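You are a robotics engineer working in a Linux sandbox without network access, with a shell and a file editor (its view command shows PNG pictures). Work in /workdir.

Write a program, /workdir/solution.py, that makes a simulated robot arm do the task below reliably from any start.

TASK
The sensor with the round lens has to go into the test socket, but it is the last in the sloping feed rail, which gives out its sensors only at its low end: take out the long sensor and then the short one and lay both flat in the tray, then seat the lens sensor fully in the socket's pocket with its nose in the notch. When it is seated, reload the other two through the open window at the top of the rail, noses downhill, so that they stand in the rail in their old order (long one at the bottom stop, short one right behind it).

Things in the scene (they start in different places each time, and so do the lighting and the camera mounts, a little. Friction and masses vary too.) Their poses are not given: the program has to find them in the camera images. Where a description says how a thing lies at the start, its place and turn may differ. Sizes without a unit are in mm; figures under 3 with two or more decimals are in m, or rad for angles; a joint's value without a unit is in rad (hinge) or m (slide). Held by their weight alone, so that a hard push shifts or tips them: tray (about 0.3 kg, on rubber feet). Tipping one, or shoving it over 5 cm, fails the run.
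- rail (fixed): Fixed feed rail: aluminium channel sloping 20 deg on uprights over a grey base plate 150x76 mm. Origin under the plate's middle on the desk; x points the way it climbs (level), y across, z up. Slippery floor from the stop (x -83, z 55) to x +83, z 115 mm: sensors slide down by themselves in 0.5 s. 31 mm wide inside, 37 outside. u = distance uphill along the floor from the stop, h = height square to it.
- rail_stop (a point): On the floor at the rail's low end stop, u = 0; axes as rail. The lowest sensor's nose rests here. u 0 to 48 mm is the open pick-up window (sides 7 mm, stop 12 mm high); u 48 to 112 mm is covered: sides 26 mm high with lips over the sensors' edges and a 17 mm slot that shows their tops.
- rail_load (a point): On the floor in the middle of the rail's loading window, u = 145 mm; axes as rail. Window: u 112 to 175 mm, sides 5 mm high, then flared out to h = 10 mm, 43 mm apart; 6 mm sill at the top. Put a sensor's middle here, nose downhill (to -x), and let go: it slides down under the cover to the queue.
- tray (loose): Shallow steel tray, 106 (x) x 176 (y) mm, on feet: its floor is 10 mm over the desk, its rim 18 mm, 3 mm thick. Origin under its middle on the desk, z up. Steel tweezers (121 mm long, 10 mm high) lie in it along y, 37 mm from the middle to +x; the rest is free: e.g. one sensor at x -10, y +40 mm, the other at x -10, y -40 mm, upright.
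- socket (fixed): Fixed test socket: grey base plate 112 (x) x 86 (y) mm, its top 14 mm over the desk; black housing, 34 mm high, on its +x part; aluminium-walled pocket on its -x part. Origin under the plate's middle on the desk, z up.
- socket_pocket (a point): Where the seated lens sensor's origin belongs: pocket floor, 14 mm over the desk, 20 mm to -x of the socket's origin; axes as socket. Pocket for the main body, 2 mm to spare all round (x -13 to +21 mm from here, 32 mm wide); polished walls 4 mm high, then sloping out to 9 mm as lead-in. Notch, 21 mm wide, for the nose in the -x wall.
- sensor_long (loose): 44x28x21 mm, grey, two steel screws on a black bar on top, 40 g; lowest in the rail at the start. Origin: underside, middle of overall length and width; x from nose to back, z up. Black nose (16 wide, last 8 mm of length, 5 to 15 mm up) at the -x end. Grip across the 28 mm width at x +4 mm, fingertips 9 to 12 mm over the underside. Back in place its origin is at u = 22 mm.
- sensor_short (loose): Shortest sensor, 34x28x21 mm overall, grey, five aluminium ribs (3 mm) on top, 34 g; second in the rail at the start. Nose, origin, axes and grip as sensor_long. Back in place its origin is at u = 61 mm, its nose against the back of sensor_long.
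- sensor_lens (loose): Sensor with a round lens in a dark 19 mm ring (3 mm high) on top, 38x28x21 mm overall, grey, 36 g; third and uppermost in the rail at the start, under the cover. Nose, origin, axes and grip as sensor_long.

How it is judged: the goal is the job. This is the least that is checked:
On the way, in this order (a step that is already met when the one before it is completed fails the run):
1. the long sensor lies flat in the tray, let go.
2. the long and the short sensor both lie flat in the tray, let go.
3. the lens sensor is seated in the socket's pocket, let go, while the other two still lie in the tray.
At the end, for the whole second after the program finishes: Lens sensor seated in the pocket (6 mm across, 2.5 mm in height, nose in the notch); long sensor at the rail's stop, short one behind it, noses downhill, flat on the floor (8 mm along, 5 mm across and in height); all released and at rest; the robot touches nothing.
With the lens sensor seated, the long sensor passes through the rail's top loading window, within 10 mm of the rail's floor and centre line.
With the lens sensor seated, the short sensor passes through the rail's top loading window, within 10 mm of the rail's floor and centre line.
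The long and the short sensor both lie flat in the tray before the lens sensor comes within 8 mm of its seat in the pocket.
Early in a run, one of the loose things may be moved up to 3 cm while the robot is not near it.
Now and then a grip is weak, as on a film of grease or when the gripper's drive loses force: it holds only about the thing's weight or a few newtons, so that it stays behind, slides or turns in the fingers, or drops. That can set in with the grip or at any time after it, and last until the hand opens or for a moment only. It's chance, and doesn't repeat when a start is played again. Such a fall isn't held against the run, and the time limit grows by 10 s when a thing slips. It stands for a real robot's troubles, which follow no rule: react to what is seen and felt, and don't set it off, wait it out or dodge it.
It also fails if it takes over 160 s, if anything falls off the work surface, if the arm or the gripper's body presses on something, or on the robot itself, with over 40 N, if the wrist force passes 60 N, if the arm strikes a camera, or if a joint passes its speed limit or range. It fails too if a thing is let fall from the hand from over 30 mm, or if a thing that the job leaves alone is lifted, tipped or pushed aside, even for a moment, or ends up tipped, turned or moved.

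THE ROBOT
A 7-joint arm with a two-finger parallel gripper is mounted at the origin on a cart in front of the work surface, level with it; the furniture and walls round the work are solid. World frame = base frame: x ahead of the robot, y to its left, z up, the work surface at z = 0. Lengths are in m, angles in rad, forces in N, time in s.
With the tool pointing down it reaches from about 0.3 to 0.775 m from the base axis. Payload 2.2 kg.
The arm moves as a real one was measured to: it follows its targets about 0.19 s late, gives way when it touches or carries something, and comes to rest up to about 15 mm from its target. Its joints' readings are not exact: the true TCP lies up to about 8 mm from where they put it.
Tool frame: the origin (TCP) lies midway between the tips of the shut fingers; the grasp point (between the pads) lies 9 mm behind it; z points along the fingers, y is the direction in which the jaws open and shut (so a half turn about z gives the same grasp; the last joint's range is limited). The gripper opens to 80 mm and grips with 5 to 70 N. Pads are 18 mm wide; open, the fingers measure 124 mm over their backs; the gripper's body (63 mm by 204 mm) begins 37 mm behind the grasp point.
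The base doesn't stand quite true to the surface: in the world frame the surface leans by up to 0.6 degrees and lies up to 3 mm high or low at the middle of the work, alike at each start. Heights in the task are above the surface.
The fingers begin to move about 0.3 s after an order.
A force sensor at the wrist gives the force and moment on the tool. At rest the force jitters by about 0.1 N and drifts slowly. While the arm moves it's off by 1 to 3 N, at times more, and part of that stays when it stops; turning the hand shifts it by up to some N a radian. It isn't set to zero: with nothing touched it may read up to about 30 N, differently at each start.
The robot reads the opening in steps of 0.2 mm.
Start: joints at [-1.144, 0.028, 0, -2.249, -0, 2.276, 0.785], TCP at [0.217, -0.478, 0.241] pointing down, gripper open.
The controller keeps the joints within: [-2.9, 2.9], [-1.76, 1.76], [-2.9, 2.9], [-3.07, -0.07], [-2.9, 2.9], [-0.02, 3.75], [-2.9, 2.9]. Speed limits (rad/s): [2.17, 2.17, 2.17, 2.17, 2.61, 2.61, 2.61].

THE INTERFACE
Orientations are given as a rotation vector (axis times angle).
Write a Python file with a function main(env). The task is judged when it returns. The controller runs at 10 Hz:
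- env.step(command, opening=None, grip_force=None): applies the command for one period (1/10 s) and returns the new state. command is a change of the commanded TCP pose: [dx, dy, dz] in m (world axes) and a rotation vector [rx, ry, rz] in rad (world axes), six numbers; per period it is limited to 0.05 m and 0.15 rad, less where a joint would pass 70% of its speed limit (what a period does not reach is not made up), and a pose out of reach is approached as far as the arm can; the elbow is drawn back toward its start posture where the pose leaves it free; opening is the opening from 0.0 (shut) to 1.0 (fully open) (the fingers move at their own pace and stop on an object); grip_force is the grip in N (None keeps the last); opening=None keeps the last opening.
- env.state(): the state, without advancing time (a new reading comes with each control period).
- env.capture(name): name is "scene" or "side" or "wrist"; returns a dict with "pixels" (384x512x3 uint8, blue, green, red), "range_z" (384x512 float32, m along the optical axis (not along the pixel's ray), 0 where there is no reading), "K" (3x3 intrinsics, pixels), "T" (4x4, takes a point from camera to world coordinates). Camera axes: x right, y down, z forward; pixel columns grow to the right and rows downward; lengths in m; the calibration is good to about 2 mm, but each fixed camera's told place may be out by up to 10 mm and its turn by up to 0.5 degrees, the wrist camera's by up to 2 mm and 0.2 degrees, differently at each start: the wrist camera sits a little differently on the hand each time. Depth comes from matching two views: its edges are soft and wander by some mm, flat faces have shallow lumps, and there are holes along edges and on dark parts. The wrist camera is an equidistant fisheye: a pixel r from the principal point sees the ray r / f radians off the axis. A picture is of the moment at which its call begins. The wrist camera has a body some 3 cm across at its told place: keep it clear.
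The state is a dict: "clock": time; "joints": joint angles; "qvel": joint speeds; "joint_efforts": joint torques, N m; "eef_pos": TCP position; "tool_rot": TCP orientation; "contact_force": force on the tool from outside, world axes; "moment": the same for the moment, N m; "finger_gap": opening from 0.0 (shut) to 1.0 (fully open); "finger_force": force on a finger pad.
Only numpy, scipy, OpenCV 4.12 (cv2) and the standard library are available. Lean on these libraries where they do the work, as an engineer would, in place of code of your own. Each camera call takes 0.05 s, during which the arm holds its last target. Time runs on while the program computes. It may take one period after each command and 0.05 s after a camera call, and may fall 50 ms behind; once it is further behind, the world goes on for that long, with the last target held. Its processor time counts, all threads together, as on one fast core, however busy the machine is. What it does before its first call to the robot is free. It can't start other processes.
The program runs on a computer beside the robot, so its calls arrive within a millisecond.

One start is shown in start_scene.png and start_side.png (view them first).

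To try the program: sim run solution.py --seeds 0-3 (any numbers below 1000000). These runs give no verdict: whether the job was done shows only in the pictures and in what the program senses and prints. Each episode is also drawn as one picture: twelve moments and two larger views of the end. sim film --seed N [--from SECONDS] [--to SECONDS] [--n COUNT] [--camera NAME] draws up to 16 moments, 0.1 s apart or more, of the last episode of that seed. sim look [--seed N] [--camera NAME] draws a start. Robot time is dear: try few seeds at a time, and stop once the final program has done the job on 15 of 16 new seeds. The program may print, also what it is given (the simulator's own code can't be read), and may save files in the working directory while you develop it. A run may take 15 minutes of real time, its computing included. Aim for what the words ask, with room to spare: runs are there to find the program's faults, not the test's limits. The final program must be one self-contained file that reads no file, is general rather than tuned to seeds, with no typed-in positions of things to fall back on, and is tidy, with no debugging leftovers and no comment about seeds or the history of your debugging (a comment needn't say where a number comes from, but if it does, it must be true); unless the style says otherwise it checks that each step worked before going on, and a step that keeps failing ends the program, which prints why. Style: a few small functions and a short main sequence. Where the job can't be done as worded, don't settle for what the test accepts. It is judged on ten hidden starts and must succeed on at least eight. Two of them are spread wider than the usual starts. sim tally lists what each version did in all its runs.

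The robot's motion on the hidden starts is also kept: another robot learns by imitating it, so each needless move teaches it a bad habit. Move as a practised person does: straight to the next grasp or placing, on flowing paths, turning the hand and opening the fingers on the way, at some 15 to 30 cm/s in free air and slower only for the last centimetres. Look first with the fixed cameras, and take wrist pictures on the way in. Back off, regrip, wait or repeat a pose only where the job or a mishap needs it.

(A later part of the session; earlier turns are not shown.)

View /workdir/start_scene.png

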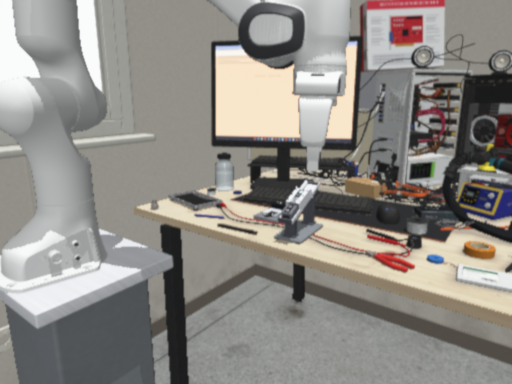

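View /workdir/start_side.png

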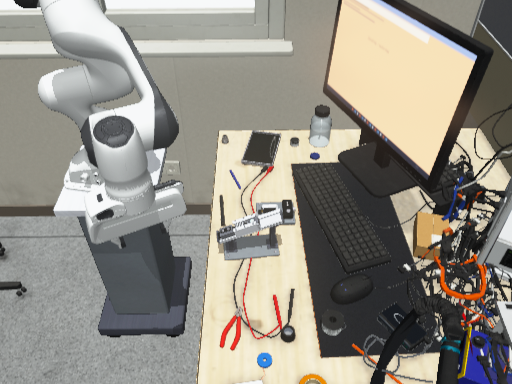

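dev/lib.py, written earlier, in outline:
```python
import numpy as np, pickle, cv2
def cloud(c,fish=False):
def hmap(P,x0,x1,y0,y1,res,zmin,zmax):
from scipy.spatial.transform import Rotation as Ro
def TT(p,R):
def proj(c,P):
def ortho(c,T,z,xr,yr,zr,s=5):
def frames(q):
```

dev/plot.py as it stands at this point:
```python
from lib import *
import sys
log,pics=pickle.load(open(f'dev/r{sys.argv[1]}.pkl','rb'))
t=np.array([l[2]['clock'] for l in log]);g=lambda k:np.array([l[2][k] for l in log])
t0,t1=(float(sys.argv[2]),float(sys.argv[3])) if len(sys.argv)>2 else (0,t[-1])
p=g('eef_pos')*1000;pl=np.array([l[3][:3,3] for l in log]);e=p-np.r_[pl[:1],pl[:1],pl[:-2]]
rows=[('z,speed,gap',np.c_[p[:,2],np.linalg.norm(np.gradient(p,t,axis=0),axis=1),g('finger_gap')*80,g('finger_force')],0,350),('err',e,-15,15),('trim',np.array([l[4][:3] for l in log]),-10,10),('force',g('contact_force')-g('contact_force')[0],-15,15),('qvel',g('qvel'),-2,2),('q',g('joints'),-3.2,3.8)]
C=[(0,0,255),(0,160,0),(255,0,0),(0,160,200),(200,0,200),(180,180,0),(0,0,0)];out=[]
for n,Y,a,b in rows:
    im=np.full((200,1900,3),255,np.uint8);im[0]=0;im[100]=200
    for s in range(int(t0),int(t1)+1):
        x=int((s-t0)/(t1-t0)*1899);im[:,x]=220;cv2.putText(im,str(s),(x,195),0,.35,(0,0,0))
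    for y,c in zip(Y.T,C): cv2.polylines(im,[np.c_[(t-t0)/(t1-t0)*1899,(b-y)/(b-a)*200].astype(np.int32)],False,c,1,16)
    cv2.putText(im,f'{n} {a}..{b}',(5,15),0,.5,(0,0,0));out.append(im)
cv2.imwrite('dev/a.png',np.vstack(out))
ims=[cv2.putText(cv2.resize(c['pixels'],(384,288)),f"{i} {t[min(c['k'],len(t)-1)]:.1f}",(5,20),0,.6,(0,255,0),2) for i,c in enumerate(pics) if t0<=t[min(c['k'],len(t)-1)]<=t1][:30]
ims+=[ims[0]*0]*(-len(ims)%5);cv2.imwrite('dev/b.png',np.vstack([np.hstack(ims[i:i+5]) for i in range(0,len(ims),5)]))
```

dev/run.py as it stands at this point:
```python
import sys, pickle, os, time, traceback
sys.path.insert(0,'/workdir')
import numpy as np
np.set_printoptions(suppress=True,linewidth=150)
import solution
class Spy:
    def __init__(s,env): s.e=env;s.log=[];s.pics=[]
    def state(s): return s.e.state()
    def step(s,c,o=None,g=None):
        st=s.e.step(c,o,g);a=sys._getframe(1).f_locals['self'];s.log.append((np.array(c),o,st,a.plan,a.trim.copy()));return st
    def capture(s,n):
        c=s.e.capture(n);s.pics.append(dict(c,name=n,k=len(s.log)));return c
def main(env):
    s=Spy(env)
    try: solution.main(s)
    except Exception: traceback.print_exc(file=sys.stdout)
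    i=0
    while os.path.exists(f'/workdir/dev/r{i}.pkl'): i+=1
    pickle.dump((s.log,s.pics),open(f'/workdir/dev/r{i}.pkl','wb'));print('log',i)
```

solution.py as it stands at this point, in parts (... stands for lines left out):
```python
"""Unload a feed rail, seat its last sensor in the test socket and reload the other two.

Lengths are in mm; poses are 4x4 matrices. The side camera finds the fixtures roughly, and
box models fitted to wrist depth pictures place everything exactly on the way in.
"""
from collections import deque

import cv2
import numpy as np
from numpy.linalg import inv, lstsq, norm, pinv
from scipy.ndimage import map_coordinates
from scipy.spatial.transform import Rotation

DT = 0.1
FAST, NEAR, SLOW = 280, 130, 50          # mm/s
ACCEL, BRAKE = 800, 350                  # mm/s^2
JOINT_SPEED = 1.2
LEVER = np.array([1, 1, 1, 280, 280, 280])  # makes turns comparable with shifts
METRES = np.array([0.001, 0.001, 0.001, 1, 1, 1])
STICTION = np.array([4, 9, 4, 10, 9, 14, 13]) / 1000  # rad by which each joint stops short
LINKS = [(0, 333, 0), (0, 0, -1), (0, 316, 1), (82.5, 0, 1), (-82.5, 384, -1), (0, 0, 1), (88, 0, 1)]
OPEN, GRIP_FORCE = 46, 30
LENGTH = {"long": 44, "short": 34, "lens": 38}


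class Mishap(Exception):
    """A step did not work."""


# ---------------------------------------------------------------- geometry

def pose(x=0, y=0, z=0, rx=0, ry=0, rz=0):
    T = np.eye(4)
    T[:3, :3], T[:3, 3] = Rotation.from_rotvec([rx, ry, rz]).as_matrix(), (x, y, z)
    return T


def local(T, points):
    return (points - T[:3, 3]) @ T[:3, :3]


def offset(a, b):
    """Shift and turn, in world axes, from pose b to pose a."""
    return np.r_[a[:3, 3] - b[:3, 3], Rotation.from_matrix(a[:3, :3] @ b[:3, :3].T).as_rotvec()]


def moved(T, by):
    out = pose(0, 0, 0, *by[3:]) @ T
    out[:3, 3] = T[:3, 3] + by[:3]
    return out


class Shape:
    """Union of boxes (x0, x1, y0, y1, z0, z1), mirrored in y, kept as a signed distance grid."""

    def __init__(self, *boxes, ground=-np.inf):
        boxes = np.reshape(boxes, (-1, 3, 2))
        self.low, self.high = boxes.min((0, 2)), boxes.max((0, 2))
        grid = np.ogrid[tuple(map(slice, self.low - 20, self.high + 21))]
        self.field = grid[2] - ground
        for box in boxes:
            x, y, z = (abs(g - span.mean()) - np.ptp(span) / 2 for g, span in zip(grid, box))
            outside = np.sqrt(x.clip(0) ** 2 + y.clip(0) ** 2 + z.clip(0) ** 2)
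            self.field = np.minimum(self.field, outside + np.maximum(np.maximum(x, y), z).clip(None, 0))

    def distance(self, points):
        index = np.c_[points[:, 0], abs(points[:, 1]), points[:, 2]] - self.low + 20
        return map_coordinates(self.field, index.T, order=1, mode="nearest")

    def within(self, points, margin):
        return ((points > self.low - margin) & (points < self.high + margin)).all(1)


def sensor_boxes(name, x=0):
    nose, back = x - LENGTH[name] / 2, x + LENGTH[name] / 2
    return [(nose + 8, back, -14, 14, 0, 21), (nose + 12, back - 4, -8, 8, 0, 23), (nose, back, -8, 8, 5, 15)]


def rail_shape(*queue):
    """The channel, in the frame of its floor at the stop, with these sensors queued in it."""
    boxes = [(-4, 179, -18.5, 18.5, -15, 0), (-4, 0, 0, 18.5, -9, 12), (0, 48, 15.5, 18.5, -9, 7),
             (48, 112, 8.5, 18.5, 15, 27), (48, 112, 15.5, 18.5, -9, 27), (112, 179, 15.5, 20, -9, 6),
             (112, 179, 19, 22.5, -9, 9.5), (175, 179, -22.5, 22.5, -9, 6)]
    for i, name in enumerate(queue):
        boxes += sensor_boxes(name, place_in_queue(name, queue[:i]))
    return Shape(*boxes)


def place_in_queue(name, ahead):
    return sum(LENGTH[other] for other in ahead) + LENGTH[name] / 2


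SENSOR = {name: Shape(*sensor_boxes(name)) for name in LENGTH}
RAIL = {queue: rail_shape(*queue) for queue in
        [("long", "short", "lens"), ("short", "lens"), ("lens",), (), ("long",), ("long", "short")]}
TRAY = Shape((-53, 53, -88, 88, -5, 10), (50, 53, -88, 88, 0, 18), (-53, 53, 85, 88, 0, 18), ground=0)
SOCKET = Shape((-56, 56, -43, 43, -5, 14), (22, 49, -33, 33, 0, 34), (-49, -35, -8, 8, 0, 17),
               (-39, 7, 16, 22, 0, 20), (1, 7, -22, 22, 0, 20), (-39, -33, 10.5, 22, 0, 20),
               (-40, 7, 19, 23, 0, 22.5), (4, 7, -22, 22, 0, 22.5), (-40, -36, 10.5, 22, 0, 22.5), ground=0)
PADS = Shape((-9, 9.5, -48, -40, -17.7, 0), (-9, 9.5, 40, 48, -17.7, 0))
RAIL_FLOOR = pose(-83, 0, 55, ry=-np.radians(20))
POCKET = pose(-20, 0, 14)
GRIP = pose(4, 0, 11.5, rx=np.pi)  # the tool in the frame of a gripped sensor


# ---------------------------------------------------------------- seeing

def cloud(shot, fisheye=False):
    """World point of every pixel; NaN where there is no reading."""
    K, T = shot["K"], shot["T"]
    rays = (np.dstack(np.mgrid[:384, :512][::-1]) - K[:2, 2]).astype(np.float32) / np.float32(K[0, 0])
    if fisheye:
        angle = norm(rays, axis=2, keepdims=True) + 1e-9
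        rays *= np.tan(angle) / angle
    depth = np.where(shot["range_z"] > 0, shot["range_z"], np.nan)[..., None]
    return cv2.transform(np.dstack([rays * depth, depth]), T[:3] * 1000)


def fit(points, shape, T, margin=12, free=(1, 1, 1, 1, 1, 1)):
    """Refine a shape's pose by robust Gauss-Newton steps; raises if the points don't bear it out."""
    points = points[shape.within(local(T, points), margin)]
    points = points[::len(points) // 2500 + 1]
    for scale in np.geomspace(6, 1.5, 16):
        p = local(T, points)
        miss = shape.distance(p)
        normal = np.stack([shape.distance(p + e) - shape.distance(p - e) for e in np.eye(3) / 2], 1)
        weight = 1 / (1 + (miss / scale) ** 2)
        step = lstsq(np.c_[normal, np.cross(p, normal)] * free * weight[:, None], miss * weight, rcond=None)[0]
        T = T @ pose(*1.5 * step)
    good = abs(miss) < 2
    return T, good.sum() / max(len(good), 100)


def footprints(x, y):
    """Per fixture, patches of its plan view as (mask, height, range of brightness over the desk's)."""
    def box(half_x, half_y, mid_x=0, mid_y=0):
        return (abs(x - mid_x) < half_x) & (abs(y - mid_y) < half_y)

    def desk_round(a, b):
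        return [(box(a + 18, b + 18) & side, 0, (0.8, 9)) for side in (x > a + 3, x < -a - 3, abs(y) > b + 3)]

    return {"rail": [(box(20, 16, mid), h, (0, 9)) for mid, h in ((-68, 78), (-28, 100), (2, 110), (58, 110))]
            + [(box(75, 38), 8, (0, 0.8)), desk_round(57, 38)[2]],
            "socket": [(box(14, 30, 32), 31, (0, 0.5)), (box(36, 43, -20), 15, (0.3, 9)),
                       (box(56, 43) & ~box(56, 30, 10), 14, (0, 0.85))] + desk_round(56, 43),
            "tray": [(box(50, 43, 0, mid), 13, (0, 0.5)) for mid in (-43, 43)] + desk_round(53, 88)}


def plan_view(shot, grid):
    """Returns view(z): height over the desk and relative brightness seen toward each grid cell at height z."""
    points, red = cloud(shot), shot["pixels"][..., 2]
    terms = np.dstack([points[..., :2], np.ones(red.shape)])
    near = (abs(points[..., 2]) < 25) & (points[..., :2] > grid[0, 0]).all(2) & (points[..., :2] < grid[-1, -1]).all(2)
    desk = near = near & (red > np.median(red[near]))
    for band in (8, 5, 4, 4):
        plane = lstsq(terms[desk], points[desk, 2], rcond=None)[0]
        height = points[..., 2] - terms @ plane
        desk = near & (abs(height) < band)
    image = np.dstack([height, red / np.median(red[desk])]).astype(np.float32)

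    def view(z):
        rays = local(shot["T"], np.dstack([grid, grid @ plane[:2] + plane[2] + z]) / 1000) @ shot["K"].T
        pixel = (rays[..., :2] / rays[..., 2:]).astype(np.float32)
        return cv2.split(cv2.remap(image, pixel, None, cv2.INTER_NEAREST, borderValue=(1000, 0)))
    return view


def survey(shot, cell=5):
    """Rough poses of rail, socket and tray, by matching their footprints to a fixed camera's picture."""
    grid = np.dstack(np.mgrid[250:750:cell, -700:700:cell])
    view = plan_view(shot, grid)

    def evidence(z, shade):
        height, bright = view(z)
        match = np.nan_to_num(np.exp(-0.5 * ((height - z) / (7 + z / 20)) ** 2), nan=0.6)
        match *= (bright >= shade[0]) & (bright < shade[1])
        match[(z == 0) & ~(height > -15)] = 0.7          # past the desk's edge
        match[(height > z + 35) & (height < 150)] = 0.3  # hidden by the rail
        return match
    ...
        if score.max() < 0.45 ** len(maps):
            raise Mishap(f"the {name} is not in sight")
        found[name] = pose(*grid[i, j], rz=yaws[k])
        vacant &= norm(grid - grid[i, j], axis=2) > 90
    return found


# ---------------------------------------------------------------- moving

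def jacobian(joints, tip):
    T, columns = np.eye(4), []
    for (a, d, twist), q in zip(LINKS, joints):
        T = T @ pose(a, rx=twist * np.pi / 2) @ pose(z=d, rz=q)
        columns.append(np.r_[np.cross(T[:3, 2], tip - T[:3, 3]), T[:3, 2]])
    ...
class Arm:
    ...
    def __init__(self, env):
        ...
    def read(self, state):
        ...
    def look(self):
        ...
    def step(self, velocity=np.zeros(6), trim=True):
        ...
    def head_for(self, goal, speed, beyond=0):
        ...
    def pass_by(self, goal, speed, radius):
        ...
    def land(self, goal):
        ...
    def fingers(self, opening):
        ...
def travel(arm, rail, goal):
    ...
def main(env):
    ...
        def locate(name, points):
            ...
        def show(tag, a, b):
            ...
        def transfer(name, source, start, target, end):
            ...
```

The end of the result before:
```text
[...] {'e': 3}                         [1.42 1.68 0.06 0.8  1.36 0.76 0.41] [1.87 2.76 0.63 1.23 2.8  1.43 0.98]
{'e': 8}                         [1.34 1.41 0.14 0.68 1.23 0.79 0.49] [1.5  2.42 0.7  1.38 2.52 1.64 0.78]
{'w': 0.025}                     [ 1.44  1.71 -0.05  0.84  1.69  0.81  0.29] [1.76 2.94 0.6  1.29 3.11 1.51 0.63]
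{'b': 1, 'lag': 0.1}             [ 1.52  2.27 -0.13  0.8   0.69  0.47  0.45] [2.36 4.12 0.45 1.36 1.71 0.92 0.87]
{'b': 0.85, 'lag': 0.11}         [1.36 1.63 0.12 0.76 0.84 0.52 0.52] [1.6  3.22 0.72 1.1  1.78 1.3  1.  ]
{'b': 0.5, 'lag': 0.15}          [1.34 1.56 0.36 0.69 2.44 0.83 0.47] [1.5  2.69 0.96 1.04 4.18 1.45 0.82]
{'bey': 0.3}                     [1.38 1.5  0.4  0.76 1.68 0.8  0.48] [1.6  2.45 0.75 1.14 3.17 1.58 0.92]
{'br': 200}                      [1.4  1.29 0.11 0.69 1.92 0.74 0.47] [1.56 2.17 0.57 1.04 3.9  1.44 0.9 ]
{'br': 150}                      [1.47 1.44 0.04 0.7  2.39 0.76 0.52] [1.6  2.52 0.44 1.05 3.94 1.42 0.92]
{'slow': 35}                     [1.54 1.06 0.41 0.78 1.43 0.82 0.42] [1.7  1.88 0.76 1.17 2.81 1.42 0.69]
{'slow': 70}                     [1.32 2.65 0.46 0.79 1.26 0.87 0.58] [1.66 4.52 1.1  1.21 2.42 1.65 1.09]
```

```bash
cd /workdir; cat > dev/v5.py <<'E'
from lib import *
for i in (0,4,9):
    d=pickle.load(open(f'dev/s{i}.pkl','rb'));P,ok=cloud(d['side']);P=P[ok]*1000
    for lo,hi in ((22,50),(50,150),(150,500)):
        o=[]
        for y in range(-600,250,50):
            m=(P[:,0]>610)&(abs(P[:,1]-y)<25)&(P[:,2]>lo)&(P[:,2]<hi);x=np.sort(P[m,0]);o.append(int(x[8]) if len(x)>8 else 0)
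        print(i,lo,o)
E
python3 dev/v5.py
```

```text
0 22 [746, 618, 671, 658, 956, 890, 897, 907, 744, 961, 938, 635, 651, 853, 1266, 653, 1255]
0 50 [770, 801, 0, 0, 1029, 999, 1000, 922, 895, 883, 857, 847, 818, 837, 782, 658, 666]
0 150 [809, 0, 0, 0, 1029, 1040, 1080, 899, 879, 857, 834, 811, 792, 768, 747, 724, 704]
4 22 [621, 612, 656, 665, 724, 720, 734, 708, 649, 650, 614, 612, 651, 850, 679, 651, 1255]
4 50 [762, 811, 0, 1096, 1028, 949, 1014, 921, 931, 886, 858, 839, 848, 833, 676, 656, 695]
4 150 [804, 0, 0, 0, 1026, 1044, 1074, 896, 874, 850, 829, 810, 787, 762, 740, 710, 696]
9 22 [743, 613, 636, 653, 721, 701, 680, 664, 651, 650, 620, 613, 614, 695, 859, 656, 720]
9 50 [761, 795, 0, 0, 1031, 941, 912, 919, 943, 934, 877, 891, 847, 851, 1258, 659, 672]
9 150 [801, 0, 0, 0, 1033, 1038, 1076, 904, 883, 860, 836, 814, 794, 770, 750, 727, 706]
```

```bash
cd /workdir; cp solution.py dev/v_first.py; python3 - <<'E'
old=open('solution.py').read()
coarse=old[old.index("def footprints"):old.index("# ---------------------------------------------------------------- moving")]
head='''"""Unload a feed rail, seat its last sensor in the test socket and reload the other two.

The side camera finds the fixtures roughly; box models fitted to wrist depth pictures place
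everything exactly on the way in. A sensor that slips is looked for, laid upright in the tray
if it needs a new grip, and taken again. Lengths are in mm and poses are 4x4 matrices.
"""
from collections import namedtuple
from itertools import product

import cv2
import numpy as np
from numpy.linalg import inv, lstsq, norm, pinv, solve
from scipy import ndimage
from scipy.spatial.transform import Rotation

LENGTH = {"long": 44, "short": 34, "lens": 38}  # in their order up the rail
ATTEMPTS = 6
GRIP_FORCE, PLAY = 30, 18                    # N; opening beyond the gripped width
FAST, NEAR, SLOW = 270, 130, 40              # mm/s
ACCEL, BRAKE, JOINT_SPEED = 700, 250, 1.1    # mm/s^2, mm/s^2, rad/s
MAX_TILT = np.radians(35)
DT, LAG = 0.1, 0.115                         # s: control period; the arm's delay behind the plan
LEVER = np.array([1, 1, 1, 250, 250, 250])   # makes turns comparable with shifts
METRES = np.array([0.001, 0.001, 0.001, 1, 1, 1])

# The arm: links (a, d, twist in quarter turns), then the springs and losses of its servo in SI units.
LINKS = [(0, 333, 0), (0, 0, -1), (0, 316, 1), (82.5, 0, 1), (-82.5, 384, -1), (0, 0, 1), (88, 0, 1)]
JOINT_SPRING = np.diag([40, 30, 50, 25, 35, 25, 10])
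TOOL_SPRING = np.diag(np.repeat([158, 5.9], 3) * METRES ** 2)
TOOL_DAMPING = np.repeat([9, 0.65], 3) * METRES ** 2
DAMPING = np.array([3.7, 4.5, 4.2, 4.2, 2.9, 2.1, 0.9])
FRICTION = np.array([0.57, 0.6, 0.54, 0.54, 0.73, 0.67, 0.24])
SAG = np.array([0, -0.5, 0, 0.2, 0, 0, 0])

View = namedtuple("View", "points in_hand eye")


class Mishap(Exception):
    """A step did not work."""


# ---------------------------------------------------------------- geometry

def pose(x=0, y=0, z=0, rx=0, ry=0, rz=0):
    T = np.eye(4)
    T[:3, :3], T[:3, 3] = Rotation.from_rotvec([rx, ry, rz]).as_matrix(), (x, y, z)
    return T


def local(T, points):
    return (points - T[..., None, :3, 3]) @ T[..., :3, :3]


def offset(a, b):
    """Shift and turn, in world axes, from pose b to pose a."""
    return np.r_[a[:3, 3] - b[:3, 3], Rotation.from_matrix(a[:3, :3] @ b[:3, :3].T).as_rotvec()]


def moved(T, by):
    out = pose(0, 0, 0, *by[3:]) @ T
    out[:3, 3] = T[:3, 3] + by[:3]
    return out


def hand(yaw, pitch):
    """A tool pointing down, turned by yaw and pitched about the line of its jaws."""
    return pose(rz=yaw) @ pose(ry=pitch) @ pose(rx=np.pi)


def hand_angles(T):
    """Inverse of hand(), with the yaw in the turn that the last joint covers."""
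    return (np.arctan2(T[0, 1], -T[1, 1]) + 2.5) % (2 * np.pi) - 2.5, np.arctan2(-T[2, 0], -T[2, 2])


class Shape:
    """Union of boxes (x0, x1, y0, y1, z0, z1) and their mirror images in y, as a signed distance grid."""

    def __init__(self, *boxes, ground=-1000):
        boxes = np.reshape(boxes, (-1, 3, 2))
        boxes = np.r_[boxes, boxes * [[1], [-1], [1]]]
        self.low, self.high = boxes.min((0, 2)), boxes.max((0, 2))
        grid = np.ogrid[tuple(map(slice, self.low - 20, self.high + 21))]
        self.field = grid[2] - ground
        for box in boxes:
            x, y, z = (abs(g - span.mean()) - np.ptp(span) / 2 for g, span in zip(grid, box))
            outside = np.sqrt(x.clip(0) ** 2 + y.clip(0) ** 2 + z.clip(0) ** 2)
            self.field = np.minimum(self.field, outside + np.maximum(np.maximum(x, y), z).clip(None, 0))
        self.skin = np.argwhere(abs(self.field) <= 0.5)[::7] + self.low - 20

    def distance(self, points, order=1):
        index = np.moveaxis(points - self.low + 20, -1, 0)
        return ndimage.map_coordinates(self.field, index, order=order, mode="nearest")

    def within(self, points, margin):
        return ((points > self.low - margin) & (points < self.high + margin)).all(-1)


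def sensor_boxes(name, x=0):
    nose, back = x - LENGTH[name] / 2, x + LENGTH[name] / 2
    return [(nose + 8, back, -14, 14, 0, 21), (nose + 12, back - 4, -8, 8, 0, 23), (nose, back, -8, 8, 5, 15)]


def station(name, queue):
    """How far from the stop a queued sensor's middle rests."""
    return sum(LENGTH[ahead] for ahead in queue[:queue.index(name)]) + LENGTH[name] / 2


def rail_shape(queue):
    """The channel with these sensors in it, in the frame of its floor at the stop."""
    return Shape((-4, 179, -18.5, 18.5, -15, 0), (-4, 0, -18.5, 18.5, -9, 12), (0, 48, 15.5, 18.5, -9, 7),
                 (48, 112, 8.5, 18.5, 15, 27), (48, 112, 15.5, 18.5, -9, 27), (112, 179, 15.5, 20, -9, 6),
                 (112, 179, 19, 22.5, -9, 9.5), (175, 179, -22.5, 22.5, -9, 6),
                 *(box for name in queue for box in sensor_boxes(name, station(name, queue))))


SENSOR = {name: Shape(*sensor_boxes(name)) for name in LENGTH}
RAIL = {queue: rail_shape(queue) for queue in
        [("long", "short", "lens"), ("short", "lens"), ("lens",), (), ("long",), ("long", "short")]}
TRAY = Shape((-53, 53, -88, 88, -9, 10), (50, 53, -88, 88, 0, 18), (-53, -50, -88, 88, 0, 18),
             (-53, 53, 85, 88, 0, 18), ground=0)
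SOCKET = Shape((-56, 56, -43, 43, -9, 14), (22, 49, -33, 33, 0, 34), (-49, -35, -8, 8, 0, 17),
               (-39, 7, 16, 22, 0, 20), (1, 7, -22, 22, 0, 20), (-39, -33, 10.5, 22, 0, 20),
               (-40, 7, 19, 23, 0, 22.5), (4, 7, -22, 22, 0, 22.5), (-40, -36, 10.5, 22, 0, 22.5), ground=0)
OPEN_PADS = Shape((-9, 9.5, 40, 48, -17.7, 0))
FINGER = Shape((-10, 10, -5, 11, -18, 0), (-12, 12, -5, 24, -46, -16))  # y counts from the pad's face
BODY = Shape((-37, 37, -108, 108, -170, -41), (30, 94, -30, 30, -170, -71))  # with the camera, padded

RAIL_FLOOR = pose(-83, 0, 55, ry=-np.radians(20))
WINDOW, POCKET = pose(145, 0, 2), pose(-20, 0, 14)
MIDDLE = pose(4, 0, 10.5)                         # of a sensor's body
GRIP = pose(4, 0, 13) @ hand(0, np.radians(10))   # half the rail's slope: keeps the wrist from straightening
HOVER = pose(z=-70)
SHIFTS = np.array([pose(x, y, rz=a) for x, y, a in product(*[range(-42, 43, 7)] * 2, np.linspace(-0.24, 0.24, 5))])
SLIPS = np.array([MIDDLE @ pose(x, 0, z, ry=a) @ inv(MIDDLE)
                  for x, z, a in product(range(-16, 17, 4), (-6, -3, 0, 3), np.linspace(-0.9, 0.9, 13))])


# ---------------------------------------------------------------- seeing

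def cloud(shot, fisheye=False):
    """World point of every pixel; NaN where there is no reading."""
    K, T = shot["K"], shot["T"]
    y, x = np.float32((np.mgrid[:384, :512] - K[1::-1, 2, None, None]) / K[0, 0])
    depth = spread = np.where(shot["range_z"] > 0, shot["range_z"], np.nan)
    if fisheye:
        angle = np.hypot(x, y) + 1e-9
        spread = depth * np.tan(angle) / angle
    return cv2.transform(np.dstack([x * spread, y * spread, depth]), T[:3] * 1000)


def thin(points, count):
    return points[::len(points) // count + 1]


def best_of(poses, points, shape):
    """The pose at which the shape lies closest to the points."""
    return poses[abs(shape.distance(local(poses, thin(points, 400)), 0)).clip(2, 7).sum(1).argmin()]


def fit(points, shape, T, margin=8, free=(1, 1, 1, 1, 1, 1)):
    """Refine a shape's pose by robust Gauss-Newton steps; also gives the share of points that agree."""
    points = thin(points[shape.within(local(T, points), margin)], 2000)
    for scale in np.geomspace(5, 1.5, 14):
        p = local(T, points)
        miss = shape.distance(p)
        normal = np.stack([shape.distance(p + e) - shape.distance(p - e) for e in np.eye(3) / 2], 1)
        weight = 1 / (1 + (miss / scale) ** 2)
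        A = np.c_[normal, np.cross(p, normal)] * free * weight[:, None]
        T = T @ pose(*1.5 * solve(A.T @ A + np.diag(LEVER), A.T @ (miss * weight)))
    return T, np.sum(abs(miss) < 2) / max(len(miss), 150)


'''
tail='''def lumps(points, cell=3):
    """Split the points into connected lumps of about a sensor's size."""
    index = tuple(((points - points.min(0, initial=1000)) / cell).astype(int).T)
    voxels = np.zeros(np.max(index, 1, initial=0) + 1, bool)
    voxels[index] = True
    label = ndimage.label(voxels, np.ones((3, 3, 3)))[0][index]
    found = (points[label == i] for i in np.flatnonzero(np.bincount(label) > 80))
    return [lump for lump in found if 20 < np.ptp(lump, axis=0).max() < 90]


def match_sensor(lump, view, shape):
    """Score and pose of a sensor lying any way up in a lump: it must cover it and block no ray."""
    lump = thin(lump, 500)
    top = lump[lump[:, 2] > np.percentile(lump[:, 2], 60)].mean(0)
    around = thin(view.points[norm(view.points - top, axis=1) < 60], 1500)
    rays = (view.eye - around) / norm(view.eye - around, axis=1, keepdims=True)
    air = around + rays * np.arange(3, 40, 3)[:, None, None]
    starts = np.array([pose(*top + (x, y, -11), rz=a) @ pose(rx=b, ry=c) @ inv(MIDDLE) for x, y, a, b, c in
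                       product((-5, 0, 5), (-5, 0, 5), np.arange(0, 3.1, 0.26), (-0.5, 0, 0.5), (-0.5, 0, 0.5))])
    square = fit(lump, shape, best_of(starts, lump, shape))[0] @ MIDDLE
    matches = []
    for turn in Rotation.create_group("O").as_rotvec():
        T = square @ pose(0, 0, 0, *turn) @ inv(MIDDLE)
        T[2, 3] += lump[:, 2].max() - local(inv(T), shape.skin)[:, 2].max()
        T = fit(lump, shape, T)[0]
        cover = np.exp(-(shape.distance(local(T, lump)) / 1.5) ** 2).mean()
        blocked = np.mean(shape.distance(local(T, air)).min(0) < -1.5)
        sunk = max(0, np.percentile(around[:, 2], 10) - 2 - local(inv(T), shape.skin)[:, 2].min())
        matches.append((cover - 5 * blocked - sunk / 30, T))
    return max(matches, key=lambda match: match[0])


class Bench:
    """What is known: the fixtures' poses and, for each sensor, what it lies in and its pose there."""

    def __init__(self, shot):
        self.at = survey(shot) | {"desk": pose()}
        self.at["rail"] = self.at["rail"] @ RAIL_FLOOR
        self.lies = {name: ("rail", pose(station(name, list(LENGTH)))) for name in LENGTH}
        toward_rail = np.sign((inv(self.at["tray"]) @ self.at["rail"])[1, 3])
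        self.spot = {name: pose(-14, y * toward_rail, 10) for name, y in zip(LENGTH, (-55, 0, 55))}

    def queue(self, *more):
        return tuple(name for name in LENGTH if name in more or "rail" in self.lies.get(name, ())[:1])

    def shape(self, fixture):
        return {"rail": RAIL[self.queue()], "tray": TRAY, "socket": SOCKET}[fixture]

    def pose_of(self, name):
        home, T = self.lies[name]
        return self.at[home] @ T

    def seat(self, name, fixture):
        """Where the sensor comes to rest in the fixture."""
        return {"rail": pose(station(name, self.queue(name))), "tray": self.spot[name], "socket": POCKET}[fixture]

    def locate(self, fixture, view):
        T, shape = self.at[fixture], self.shape(fixture)
        points = view.points[shape.within(local(T, view.points), 40)]
        if fixture != "rail" and len(points):
            heights = local(T, points)[:, 2]
            T = best_of(T @ pose(z=np.percentile(heights, 15)) @ SHIFTS, points, shape)
        T, share = fit(points, shape, T)
        if share < 0.55:
            raise Mishap(f"the {fixture} is not where it was seen")
        self.at[fixture] = T

    def confirm(self, name, home, T, view):
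        """Whether the sensor is seen at about this pose in its home; if so, note it there."""
        shape, seen = SENSOR[name], self.at[home] @ T
        if home == "desk":
            seen, share = fit(self.loose_points(view, shape.within(local(seen, view.points), 30)), shape, seen)
        else:
            if home == "tray":
                raised = view.points[local(seen, view.points)[:, 2] > 11]
                seen = fit(raised, shape, seen, 10, (1, 1, 0, 0, 0, 1))[0]
            x, y, z = local(seen, view.points).T
            top = z[(abs(x - 4) < LENGTH[name] / 2 - 7) & (abs(y) < 6) & (abs(z - 20) < 25)]
            share = np.sum(abs(top - 22.3) < 3) / max(len(top), 10)
        if share > 0.6:
            self.lies[name] = home, inv(self.at[home]) @ seen
        return share > 0.6

    def loose_points(self, view, chosen):
        """Those of the chosen points that are not desk, fixture or a sensor accounted for."""
        points = view.points[chosen & (view.points[:, 2] > self.at["tray"][2, 3] + 12)]
        known = [(self.shape(fixture), self.at[fixture]) for fixture in ("rail", "tray", "socket")]
        for shape, T in known + [(SENSOR[name], self.pose_of(name)) for name in self.lies]:
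            points = points[shape.distance(local(T, points)) > 3]
        return points

    def has_room(self, tool, width, points):
        """Whether the open hand can come in to this pose, past the points and the rail."""
        outward = tool[:2, 3] / norm(tool[:2, 3])
        if not -1.8 < hand_angles(tool)[0] - np.arcsin(outward[1]) < 3.3 or tool[:2, 2] @ outward > 0.33:
            return False
        p = local(tool, np.r_[thin(points, 15000), local(inv(self.at["rail"]), RAIL[()].skin)])
        p = p[BODY.within(p, 42)] + np.outer((0, 25, 50), (0, 0, 1))[:, None]
        beside = np.dstack([p[..., 0], abs(p[..., 1]) - (width + PLAY) / 2, p[..., 2]])
        return np.sum((BODY.distance(p, 0) < 0) | (FINGER.distance(beside, 0) < 0)) < 4


# ---------------------------------------------------------------- moving

def jacobian(joints, tip):
    T, columns = np.eye(4), []
    for (a, d, twist), q in zip(LINKS, joints):
        T = T @ pose(a, rx=twist * np.pi / 2) @ pose(z=d, rz=q)
        columns.append(np.r_[np.cross(T[:3, 2], tip - T[:3, 3]), T[:3, 2]])
    return np.transpose(columns)


class Arm:
    """Leads the tool along a smooth planned path, making up for the servo's friction, drag and sag."""

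    def __init__(self, env):
        self.env, self.opening, self.holding = env, 28 + PLAY, False
        self.read(env.state())
        self.plan = self.sent = self.tcp
        self.velocity, self.trim, self.camera_error = np.zeros(6), np.zeros(6), np.zeros(3)
        self.camera_error = fit(self.look().in_hand, OPEN_PADS, pose(), 3, (1, 1, 1, 0, 0, 0))[0][:3, 3]

    def read(self, state):
        self.state, self.gap = state, state["finger_gap"] * 80
        self.tcp = pose(*state["eef_pos"] * 1000, *state["tool_rot"])
        self.jacobian = jacobian(state["joints"], self.tcp[:3, 3])

    def look(self):
        """Wrist depth points, thinned on flat faces; those at the hand are set apart, in the tool frame."""
        shot = self.env.capture("wrist")
        points, eye = cloud(shot, fisheye=True), shot["T"][:3, 3] * 1000
        reach = norm(points - np.float32(eye), axis=2)
        slope = np.hypot(*np.gradient(reach)) / reach * shot["K"][0, 0]
        keep = slope > 1.3
        keep[::2, ::2] = True
        points = points[keep & (slope < 6) & (reach < 450)] - self.tcp[:3, :3] @ self.camera_error
        near = local(self.tcp, points)
        at_hand = (abs(near[:, :2]) < (40, 110)).all(1) & (near[:, 2] < 30)
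        return View(points[~at_hand], near[at_hand], eye)

    def step(self, velocity=np.zeros(6), trim=True):
        J, qvel = self.jacobian, self.state["qvel"]
        error = offset(self.plan, self.tcp) - self.velocity * LAG
        self.trim += trim * error * np.interp(norm(self.velocity * LEVER), [40, 150], [0.15, 0.03])
        self.velocity, self.plan = velocity, moved(self.plan, velocity * DT)
        rate = qvel + pinv(J) @ (velocity - J @ qvel)
        torque = FRICTION * np.tanh((rate + 6 * pinv(J) @ error) / 0.015) + SAG
        torque += DAMPING * rate + J.T @ (TOOL_DAMPING * velocity)
        target = moved(self.plan, J @ solve(JOINT_SPRING + J.T @ TOOL_SPRING @ J, torque) + self.trim)
        self.read(self.env.step(offset(target, self.sent) * METRES, self.opening / 80, GRIP_FORCE))
        self.sent = target
        if self.holding and self.gap < 12:
            self.holding = False
            raise Mishap("it slipped out of the fingers")

    def head_for(self, goal, speed, beyond=0):
        """One period toward the goal, slow enough to stop `beyond` it; returns the distance left."""
        way = offset(goal, self.plan)
        left = norm(way * LEVER) + 1e-9
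        speed = min(speed, np.sqrt(2 * BRAKE * (left + beyond) + (BRAKE * DT) ** 2) - BRAKE * DT)
        change = way / left * speed - self.velocity
        velocity = self.velocity + change / max(1, norm(change * LEVER) / (ACCEL * DT))
        self.step(velocity / max(1, abs(pinv(self.jacobian) @ velocity).max() / JOINT_SPEED))
        return norm(offset(goal, self.plan) * LEVER)

    def pass_by(self, goal, radius=12):
        while self.head_for(goal, NEAR, radius) > radius:
            pass

    def travel(self, goal, rail):
        """Swing round the base to just short of the goal, rising over the rail where it is in the way."""
        share = np.linspace(0.1, 1, 19)
        while norm(offset(goal, self.plan) * LEVER) > 25:
            here, z = complex(*self.plan[:2, 3]), self.plan[2, 3]
            swing = np.log(complex(*goal[:2, 3]) / here)
            path, tangent = here * np.exp(swing * share), here * (1 + swing)
            x, y, _ = local(rail @ inv(RAIL_FLOOR), np.c_[path.real, path.imag, 0 * share]).T
            safe = np.interp(x, [-200, -100, -10, 120, 220], [30, 125, 165, 165, 30]) - (abs(y) - 75).clip(0)
            safe -= max(0, safe[-1] - goal[2, 3]) * np.exp(-abs(path - path[-1]) / 30)
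            turn = hand_angles(goal)[0] - hand_angles(self.plan)[0]
            aim = pose(rz=np.clip(turn, -2.5, 2.5) - turn) @ goal
            aim[:3, 3] = tangent.real, tangent.imag, max(goal[2, 3], z + ((safe - z) / share).max())
            self.head_for(aim, FAST, 25)

    def land(self, goal):
        """Come down on the goal, creeping the last of the way; returns how far short contact ended it."""
        self.pass_by(goal @ pose(3, 0, -20), 8)
        free = self.state["contact_force"]
        for _ in range(20):
            self.head_for(goal, SLOW)
            short = norm(offset(goal, self.tcp)[:3])
            if short < 1.3 or (free - self.state["contact_force"]) @ goal[:3, 2] > 6:
                break
        return short

    def fingers(self, opening):
        """Order the fingers and stand until they have let go or pressed home."""
        self.opening, self.holding = opening, False
        for i in range(15):
            self.step(trim=opening == 0 and i < 4)
            if abs(self.gap - opening) < 10 or (opening == 0 and i > 3 and self.state["finger_force"] > 0):
                return

    def stop(self):
        for _ in range(4):
            self.head_for(self.plan, 0)


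# ---------------------------------------------------------------- the job

def gripped_width(name, grip):
    return LENGTH[name] if abs(grip[0, 1]) > 0.5 else 28


def choose_grip(bench, name, view):
    """The grip on a fallen sensor that has room and is most like the usual one."""
    T = bench.pose_of(name)
    others = view.points[SENSOR[name].distance(local(T, view.points)) > 4]
    ways = sorted(product(np.radians([0, 90, -90, 180]), np.radians(np.arange(-170, 181, 10))),
                  key=lambda way: abs(way[0]) / 8 + abs(way[1]))
    for grip in [GRIP] + [pose(4 * np.cos(yaw) ** 2, 0, 10) @ hand(yaw, pitch) for yaw, pitch in ways]:
        tool = T @ grip
        if -tool[2, 2] > np.cos(MAX_TILT) and bench.has_room(tool, gripped_width(name, grip), others):
            return grip
    del bench.lies[name]
    raise Mishap("it lies where the hand has no room")


def search(arm, bench, name, target, lost_at):
    """Look down on where a sensor was lost until it is found; returns the grip to take it with."""
    arm.opening = 80
    for x, y in ((0, 0), (0, 110), (0, -110)):
        arm.travel(pose(lost_at[0] + x - 20, lost_at[1] + y, 180) @ hand(0, 0), bench.at["rail"])
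        arm.stop()
        view = arm.look()
        if bench.confirm(name, target, bench.seat(name, target), view):
            return GRIP
        loose = bench.loose_points(view, norm(view.points[:, :2] - lost_at[:2], axis=1) < 230)
        matches = [match_sensor(lump, view, SENSOR[name]) for lump in lumps(loose)]
        score, T = max(matches, key=lambda match: match[0], default=(0, None))
        if score > 0.55:
            bench.lies[name] = "desk", T
            return choose_grip(bench, name, view)
    raise Mishap("it is nowhere to be seen")


def pick(arm, bench, name, grip):
    arm.opening = gripped_width(name, grip) + PLAY
    arm.travel(bench.pose_of(name) @ grip @ HOVER, bench.at["rail"])
    view, (home, T) = arm.look(), bench.lies[name]
    if home != "desk":
        bench.locate(home, view)
    witness = bench.queue()[-1] if home == "rail" else name
    if not bench.confirm(witness, *bench.lies[witness], view):
        del bench.lies[name]
        raise Mishap("it is no longer where it was")
    T = bench.pose_of(name)
    arm.land(T @ grip)
    arm.fingers(0)
    arm.pass_by(T @ grip @ pose(-10, 0, -45))
    if arm.gap < 12:
        raise Mishap("it stayed behind")
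    del bench.lies[name]
    arm.holding = True


def room_in_tray(bench, name, grip, view):
    """A free pose in the tray for the held sensor, as nearly upright as the hand can tilt."""
    yaw, pitch = hand_angles(grip)
    x, wanted, floor = bench.spot[name][:3, 3]
    for turn, y in product((0, 0.8, -0.8, 1.6, -1.6), sorted(range(-55, 56, 11), key=lambda y: abs(y - wanted))):
        T = hand(yaw + turn, np.clip(pitch, -MAX_TILT, MAX_TILT)) @ inv(grip)
        skin = local(inv(T), SENSOR[name].skin)
        T = pose(*(x, y) - (skin.min(0) + skin.max(0))[:2] / 2, floor - skin[:, 2].min()) @ T
        landing = SENSOR[name].distance(local(bench.at["tray"] @ pose(z=12) @ T, view.points), 0)
        if np.sum(landing < 6) < 10 and bench.has_room(bench.at["tray"] @ T @ grip, gripped_width(name, grip), view.points):
            return T
    raise Mishap("there is no room for it in the tray")


def place(arm, bench, name, target, grip):
    """Put the held sensor in the target, or in the tray if it needs a better grip first."""
    release = {"rail": WINDOW, "socket": POCKET, "tray": bench.spot[name]}[target]
    arm.travel(bench.at[target] @ release @ GRIP @ HOVER, bench.at["rail"])
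    view = arm.look()
    bench.locate(target, view)
    between = view.in_hand[abs(view.in_hand[:, 1]) < arm.gap / 2 - 3]
    if grip is GRIP:
        held = best_of(inv(grip) @ SLIPS, between[between[:, 2] > -35], SENSOR[name])
        grip = inv(fit(between, SENSOR[name], held, 6, (1, 0, 1, 0, 1, 0))[0])
    if target == "tray":
        release = room_in_tray(bench, name, grip, view)
    elif (abs(offset(grip, GRIP)) > (12, 1, 8, 1, 0.3, 1)).any():
        return place(arm, bench, name, "tray", grip)
    goal = bench.at[target] @ release @ grip
    if arm.land(goal) > 6 and target != "tray":
        raise Mishap(f"it does not go into the {target}")
    arm.fingers(arm.gap + PLAY)
    arm.pass_by(goal @ pose(-8, 0, -65))
    if target == "rail":
        arm.pass_by(goal @ pose(-45, 0, -70, ry=-0.17), 20)
    if not bench.confirm(name, target, release if target == "tray" else bench.seat(name, target), arm.look()):
        raise Mishap(f"it does not lie flat in the {target}")


def transfer(arm, bench, name, target):
    """Bring a sensor to the target, picking up again after mishaps."""
    lost_at = None
    for _ in range(ATTEMPTS):
        try:
            if not arm.holding:
                grip = GRIP if name in bench.lies else search(arm, bench, name, target, lost_at)
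                if bench.lies[name][0] == target:
                    return
                lost_at = None
                pick(arm, bench, name, grip)
            place(arm, bench, name, target if grip is GRIP else "tray", grip)
        except Mishap as why:
            print(f"{arm.state['clock']:.1f} s, {name} sensor: {why}")
            lost_at = arm.tcp[:3, 3] if lost_at is None else lost_at
    raise Mishap(f"the {name} sensor could not be brought to the {target}")


def main(env):
    arm = Arm(env)
    try:
        bench = Bench(env.capture("side"))
        transfer(arm, bench, "long", "tray")
        transfer(arm, bench, "short", "tray")
        transfer(arm, bench, "lens", "socket")
        transfer(arm, bench, "long", "rail")
        transfer(arm, bench, "short", "rail")
        print("Done: lens sensor seated, long and short sensors back in the rail.")
    except Mishap as why:
        print("Stopped:", why)
    arm.stop()
'''
s=head+coarse+tail
s=s.replace('''        home, T = self.lies[name]
        return self.at[home] @ T
''','''        home, T = self.lies[name]
        return self.at[home] @ (self.seat(name, home) if home == "rail" else T)
''').replace('''    witness = bench.queue()[-1] if home == "rail" else name
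    if not bench.confirm(witness, *bench.lies[witness], view):''','''    witness = bench.queue()[-1] if home == "rail" else name  # the last in the queue vouches for all
    if not bench.confirm(witness, home, inv(bench.at[home]) @ bench.pose_of(witness), view):''').replace("view, (home, T) = arm.look(), bench.lies[name]","view, home = arm.look(), bench.lies[name][0]").replace("goal @ pose(3, 0, -20), 8","goal @ pose(-3, 0, -20), 8")
open('solution.py','w').write(s)
E
cat > dev/run.py <<'E'
import sys, pickle, os, time, traceback
sys.path.insert(0,'/workdir')
import numpy as np
np.set_printoptions(suppress=True,linewidth=150)
import solution as S
DEG=[1,1,1,57,57,57]
def rel(a,b): return (S.offset(S.inv(b)@a,S.pose())*DEG).round(1)
class Spy:
    def __init__(s,env,drop=None): s.e=env;s.log=[];s.pics=[];s.drop=drop or {};s.n=0;s.k=0;s.prev=1
    def state(s): return s.e.state()
    def step(s,c,o=None,g=None):
        if o==0 and s.prev>0: s.n+=1;s.k=0
        s.prev=o;s.k+=1
        if o==0 and s.n in s.drop and s.drop[s.n]<=s.k<s.drop[s.n]+2: o=0.4
        st=s.e.step(c,o,g);a=sys._getframe(1).f_locals['self'];s.log.append((np.array(c),o,st,a.plan,a.trim.copy()));return st
    def capture(s,n):
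        c=s.e.capture(n);b=getattr(s,'b',None);s.pics.append(dict(c,name=n,k=len(s.log),st=s.log[-1][2] if s.log else s.e.state(),who=sys._getframe(2).f_code.co_name,b=b and (dict(b.at),dict(b.lies),b.spot)));return c
def main(env,drop=None):
    s=Spy(env,drop);out=[];P=lambda *a:out.append(' '.join(map(str,a)));now=lambda:round(s.log[-1][2]['clock'],1)
    def wrap(o,n,f):
        g=getattr(o,n);g=getattr(g,'orig',g);h=lambda *a,**k:f(g,*a,**k);h.orig=g;setattr(o,n,h)
    last=[0]
    def fit(g,*a):
        r=g(*a);last[0]=r[1]
        if len(a)>4 and a[4]==(1,0,1,0,1,0): P('    held',rel(r[0],S.inv(S.GRIP))[[0,2,4]],round(r[1],2))
        return r
    def loc(g,b,f,v):
        s.b=b;o=b.at[f];g(b,f,v);P(now(),f,rel(b.at[f],o),round(last[0],2))
    def conf(g,b,n,h,T,v):
        r=g(b,n,h,T,v);P('    confirm',n,h,r,rel(b.lies[n][1],T) if r and h in('tray','desk') else '');return r
    def land(g,a,goal):
        t=now();r=g(a,goal);P('    land',round(now()-t,1),rel(a.tcp,goal));return r
    def ms(g,l,v,sh):
        r=g(l,v,sh);P('    lump',len(l),l.mean(0).round(),round(r[0],2),'x',r[1][:3,0].round(2),'z',r[1][:3,2].round(2));return r
    def cg(g,*a):
        r=g(*a);P(now(),'grip',np.degrees(S.hand_angles(r)).round());return r
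    wrap(S,'fit',fit);wrap(S.Bench,'locate',loc);wrap(S.Bench,'confirm',conf);wrap(S.Arm,'land',land);wrap(S,'match_sensor',ms);wrap(S,'choose_grip',cg)
    S.print=lambda *a:(P(*a),print(*a))
    try: S.main(s)
    except Exception: traceback.print_exc(file=sys.stdout)
    w=[(round(l[2]['clock'],1),round(l[2]['finger_force'],1)) for p,l in zip(s.log,s.log[1:]) if l[1]==0 and abs(l[2]['finger_gap']-p[2]['finger_gap'])<.005 and .3<l[2]['finger_gap']<.37 and l[2]['finger_force']<27]
    if w: print('weak',len(w),w[:3],w[-1])
    i=0
    while True:
        try: f=open(f'/workdir/dev/r{i}.pkl','xb');break
        except FileExistsError: i+=1
    pickle.dump((s.log,s.pics),f);open(f'/workdir/dev/r{i}.txt','w').write('\n'.join(out)+'\n');print('log',i)
E
sim run dev/run.py --seeds 2; cat dev/r4.txt; python3 dev/plot.py 4
```

View /workdir/dev/a.png

```text
seed 2: ran (48.68 s, 0.93 s of it while the program computed)
  peaks (forces smoothed over 0.04 s; joint_speed as a share of its limit): {'wrist_N': 3.24, 'joint_speed': 0.38}
  printed:
    Done: lens sensor seated, long and short sensors back in the rail.
    log 4
seed 2 drawn, picture: /workdir/pics/film_18_2.png
1 run
4.0 rail [ 0.3  2.5  4.8  2.4 -0.6  3.5] 0.8
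    confirm lens rail True 
    land 1.4 [-0.   0.7  0.  -0.  -0.1  0.1]
8.7 tray [ -2.9 -10.3   2.8  -0.7  -0.   -3.5] 0.89
    held [-2.1  1.1 -1.1] 1.0
    land 1.5 [-0.5 -0.7  0.2 -0.1 -0.  -0.1]
    confirm long tray True [ 1.6 -2.6 -0.   0.  -0.   4.9]
13.5 rail [ 0.3 -3.9  0.2  2.5  0.1  6.7] 0.98
    confirm lens rail True 
    land 1.5 [-0.3  0.4  0.2 -0.  -0.1  0.1]
18.2 tray [-0.1  0.4  0.6  0.   0.2  0. ] 0.87
    held [-2.5  1.3  1. ] 1.0
    land 1.5 [-0.2 -0.6 -0.1  0.   0.1 -0.1]
    confirm short tray True [ 1.3  1.   0.   0.  -0.   0.3]
22.8 rail [-0.   0.8 -0.  -0.  -0.1 -0.3] 0.98
    confirm lens rail True 
    land 1.4 [-0.2  0.4 -0.5  0.  -0.1 -0. ]
26.5 socket [ 1.6 -4.   3.  -0.3 -0.4 -6.7] 0.95
    held [-2.3  1.2  0.5] 0.99
    land 1.4 [-0.5 -0.9 -0.2  0.1  0.  -0.1]
    confirm lens socket True 
30.3 tray [ 0.2 -0.8 -0.9 -0.1 -0.  -0. ] 0.85
    confirm long tray True [-0.   1.6 -0.   0.   0.  -0.5]
    land 1.4 [-0.2 -1.1 -0.1  0.1  0.1 -0.1]
34.9 rail [ 1.4 -2.5 -1.7 -0.1 -0.1  0.8] 0.98
    held [-1.1 -1.8 -0.5] 1.0
    land 1.4 [-0.6  0.4 -0.6  0.  -0.1 -0.1]
    confirm long rail True 
39.7 tray [-0.2  0.6  1.   0.   0.   0. ] 0.87
    confirm short tray True [-0.  -1.9 -0.   0.  -0.  -1. ]
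    land 1.5 [-0.3 -0.8 -0.1  0.   0.  -0.1]
44.2 rail [-0.1 -1.7 -0.1 -0.2 -0.1  0.6] 0.98
    held [-1.3 -1.5  0.2] 1.0
    land 1.3 [-0.6  0.3 -0.6  0.  -0.1 -0.1]
    confirm short rail True 
Done: lens sensor seated, long and short sensors back in the rail.
```

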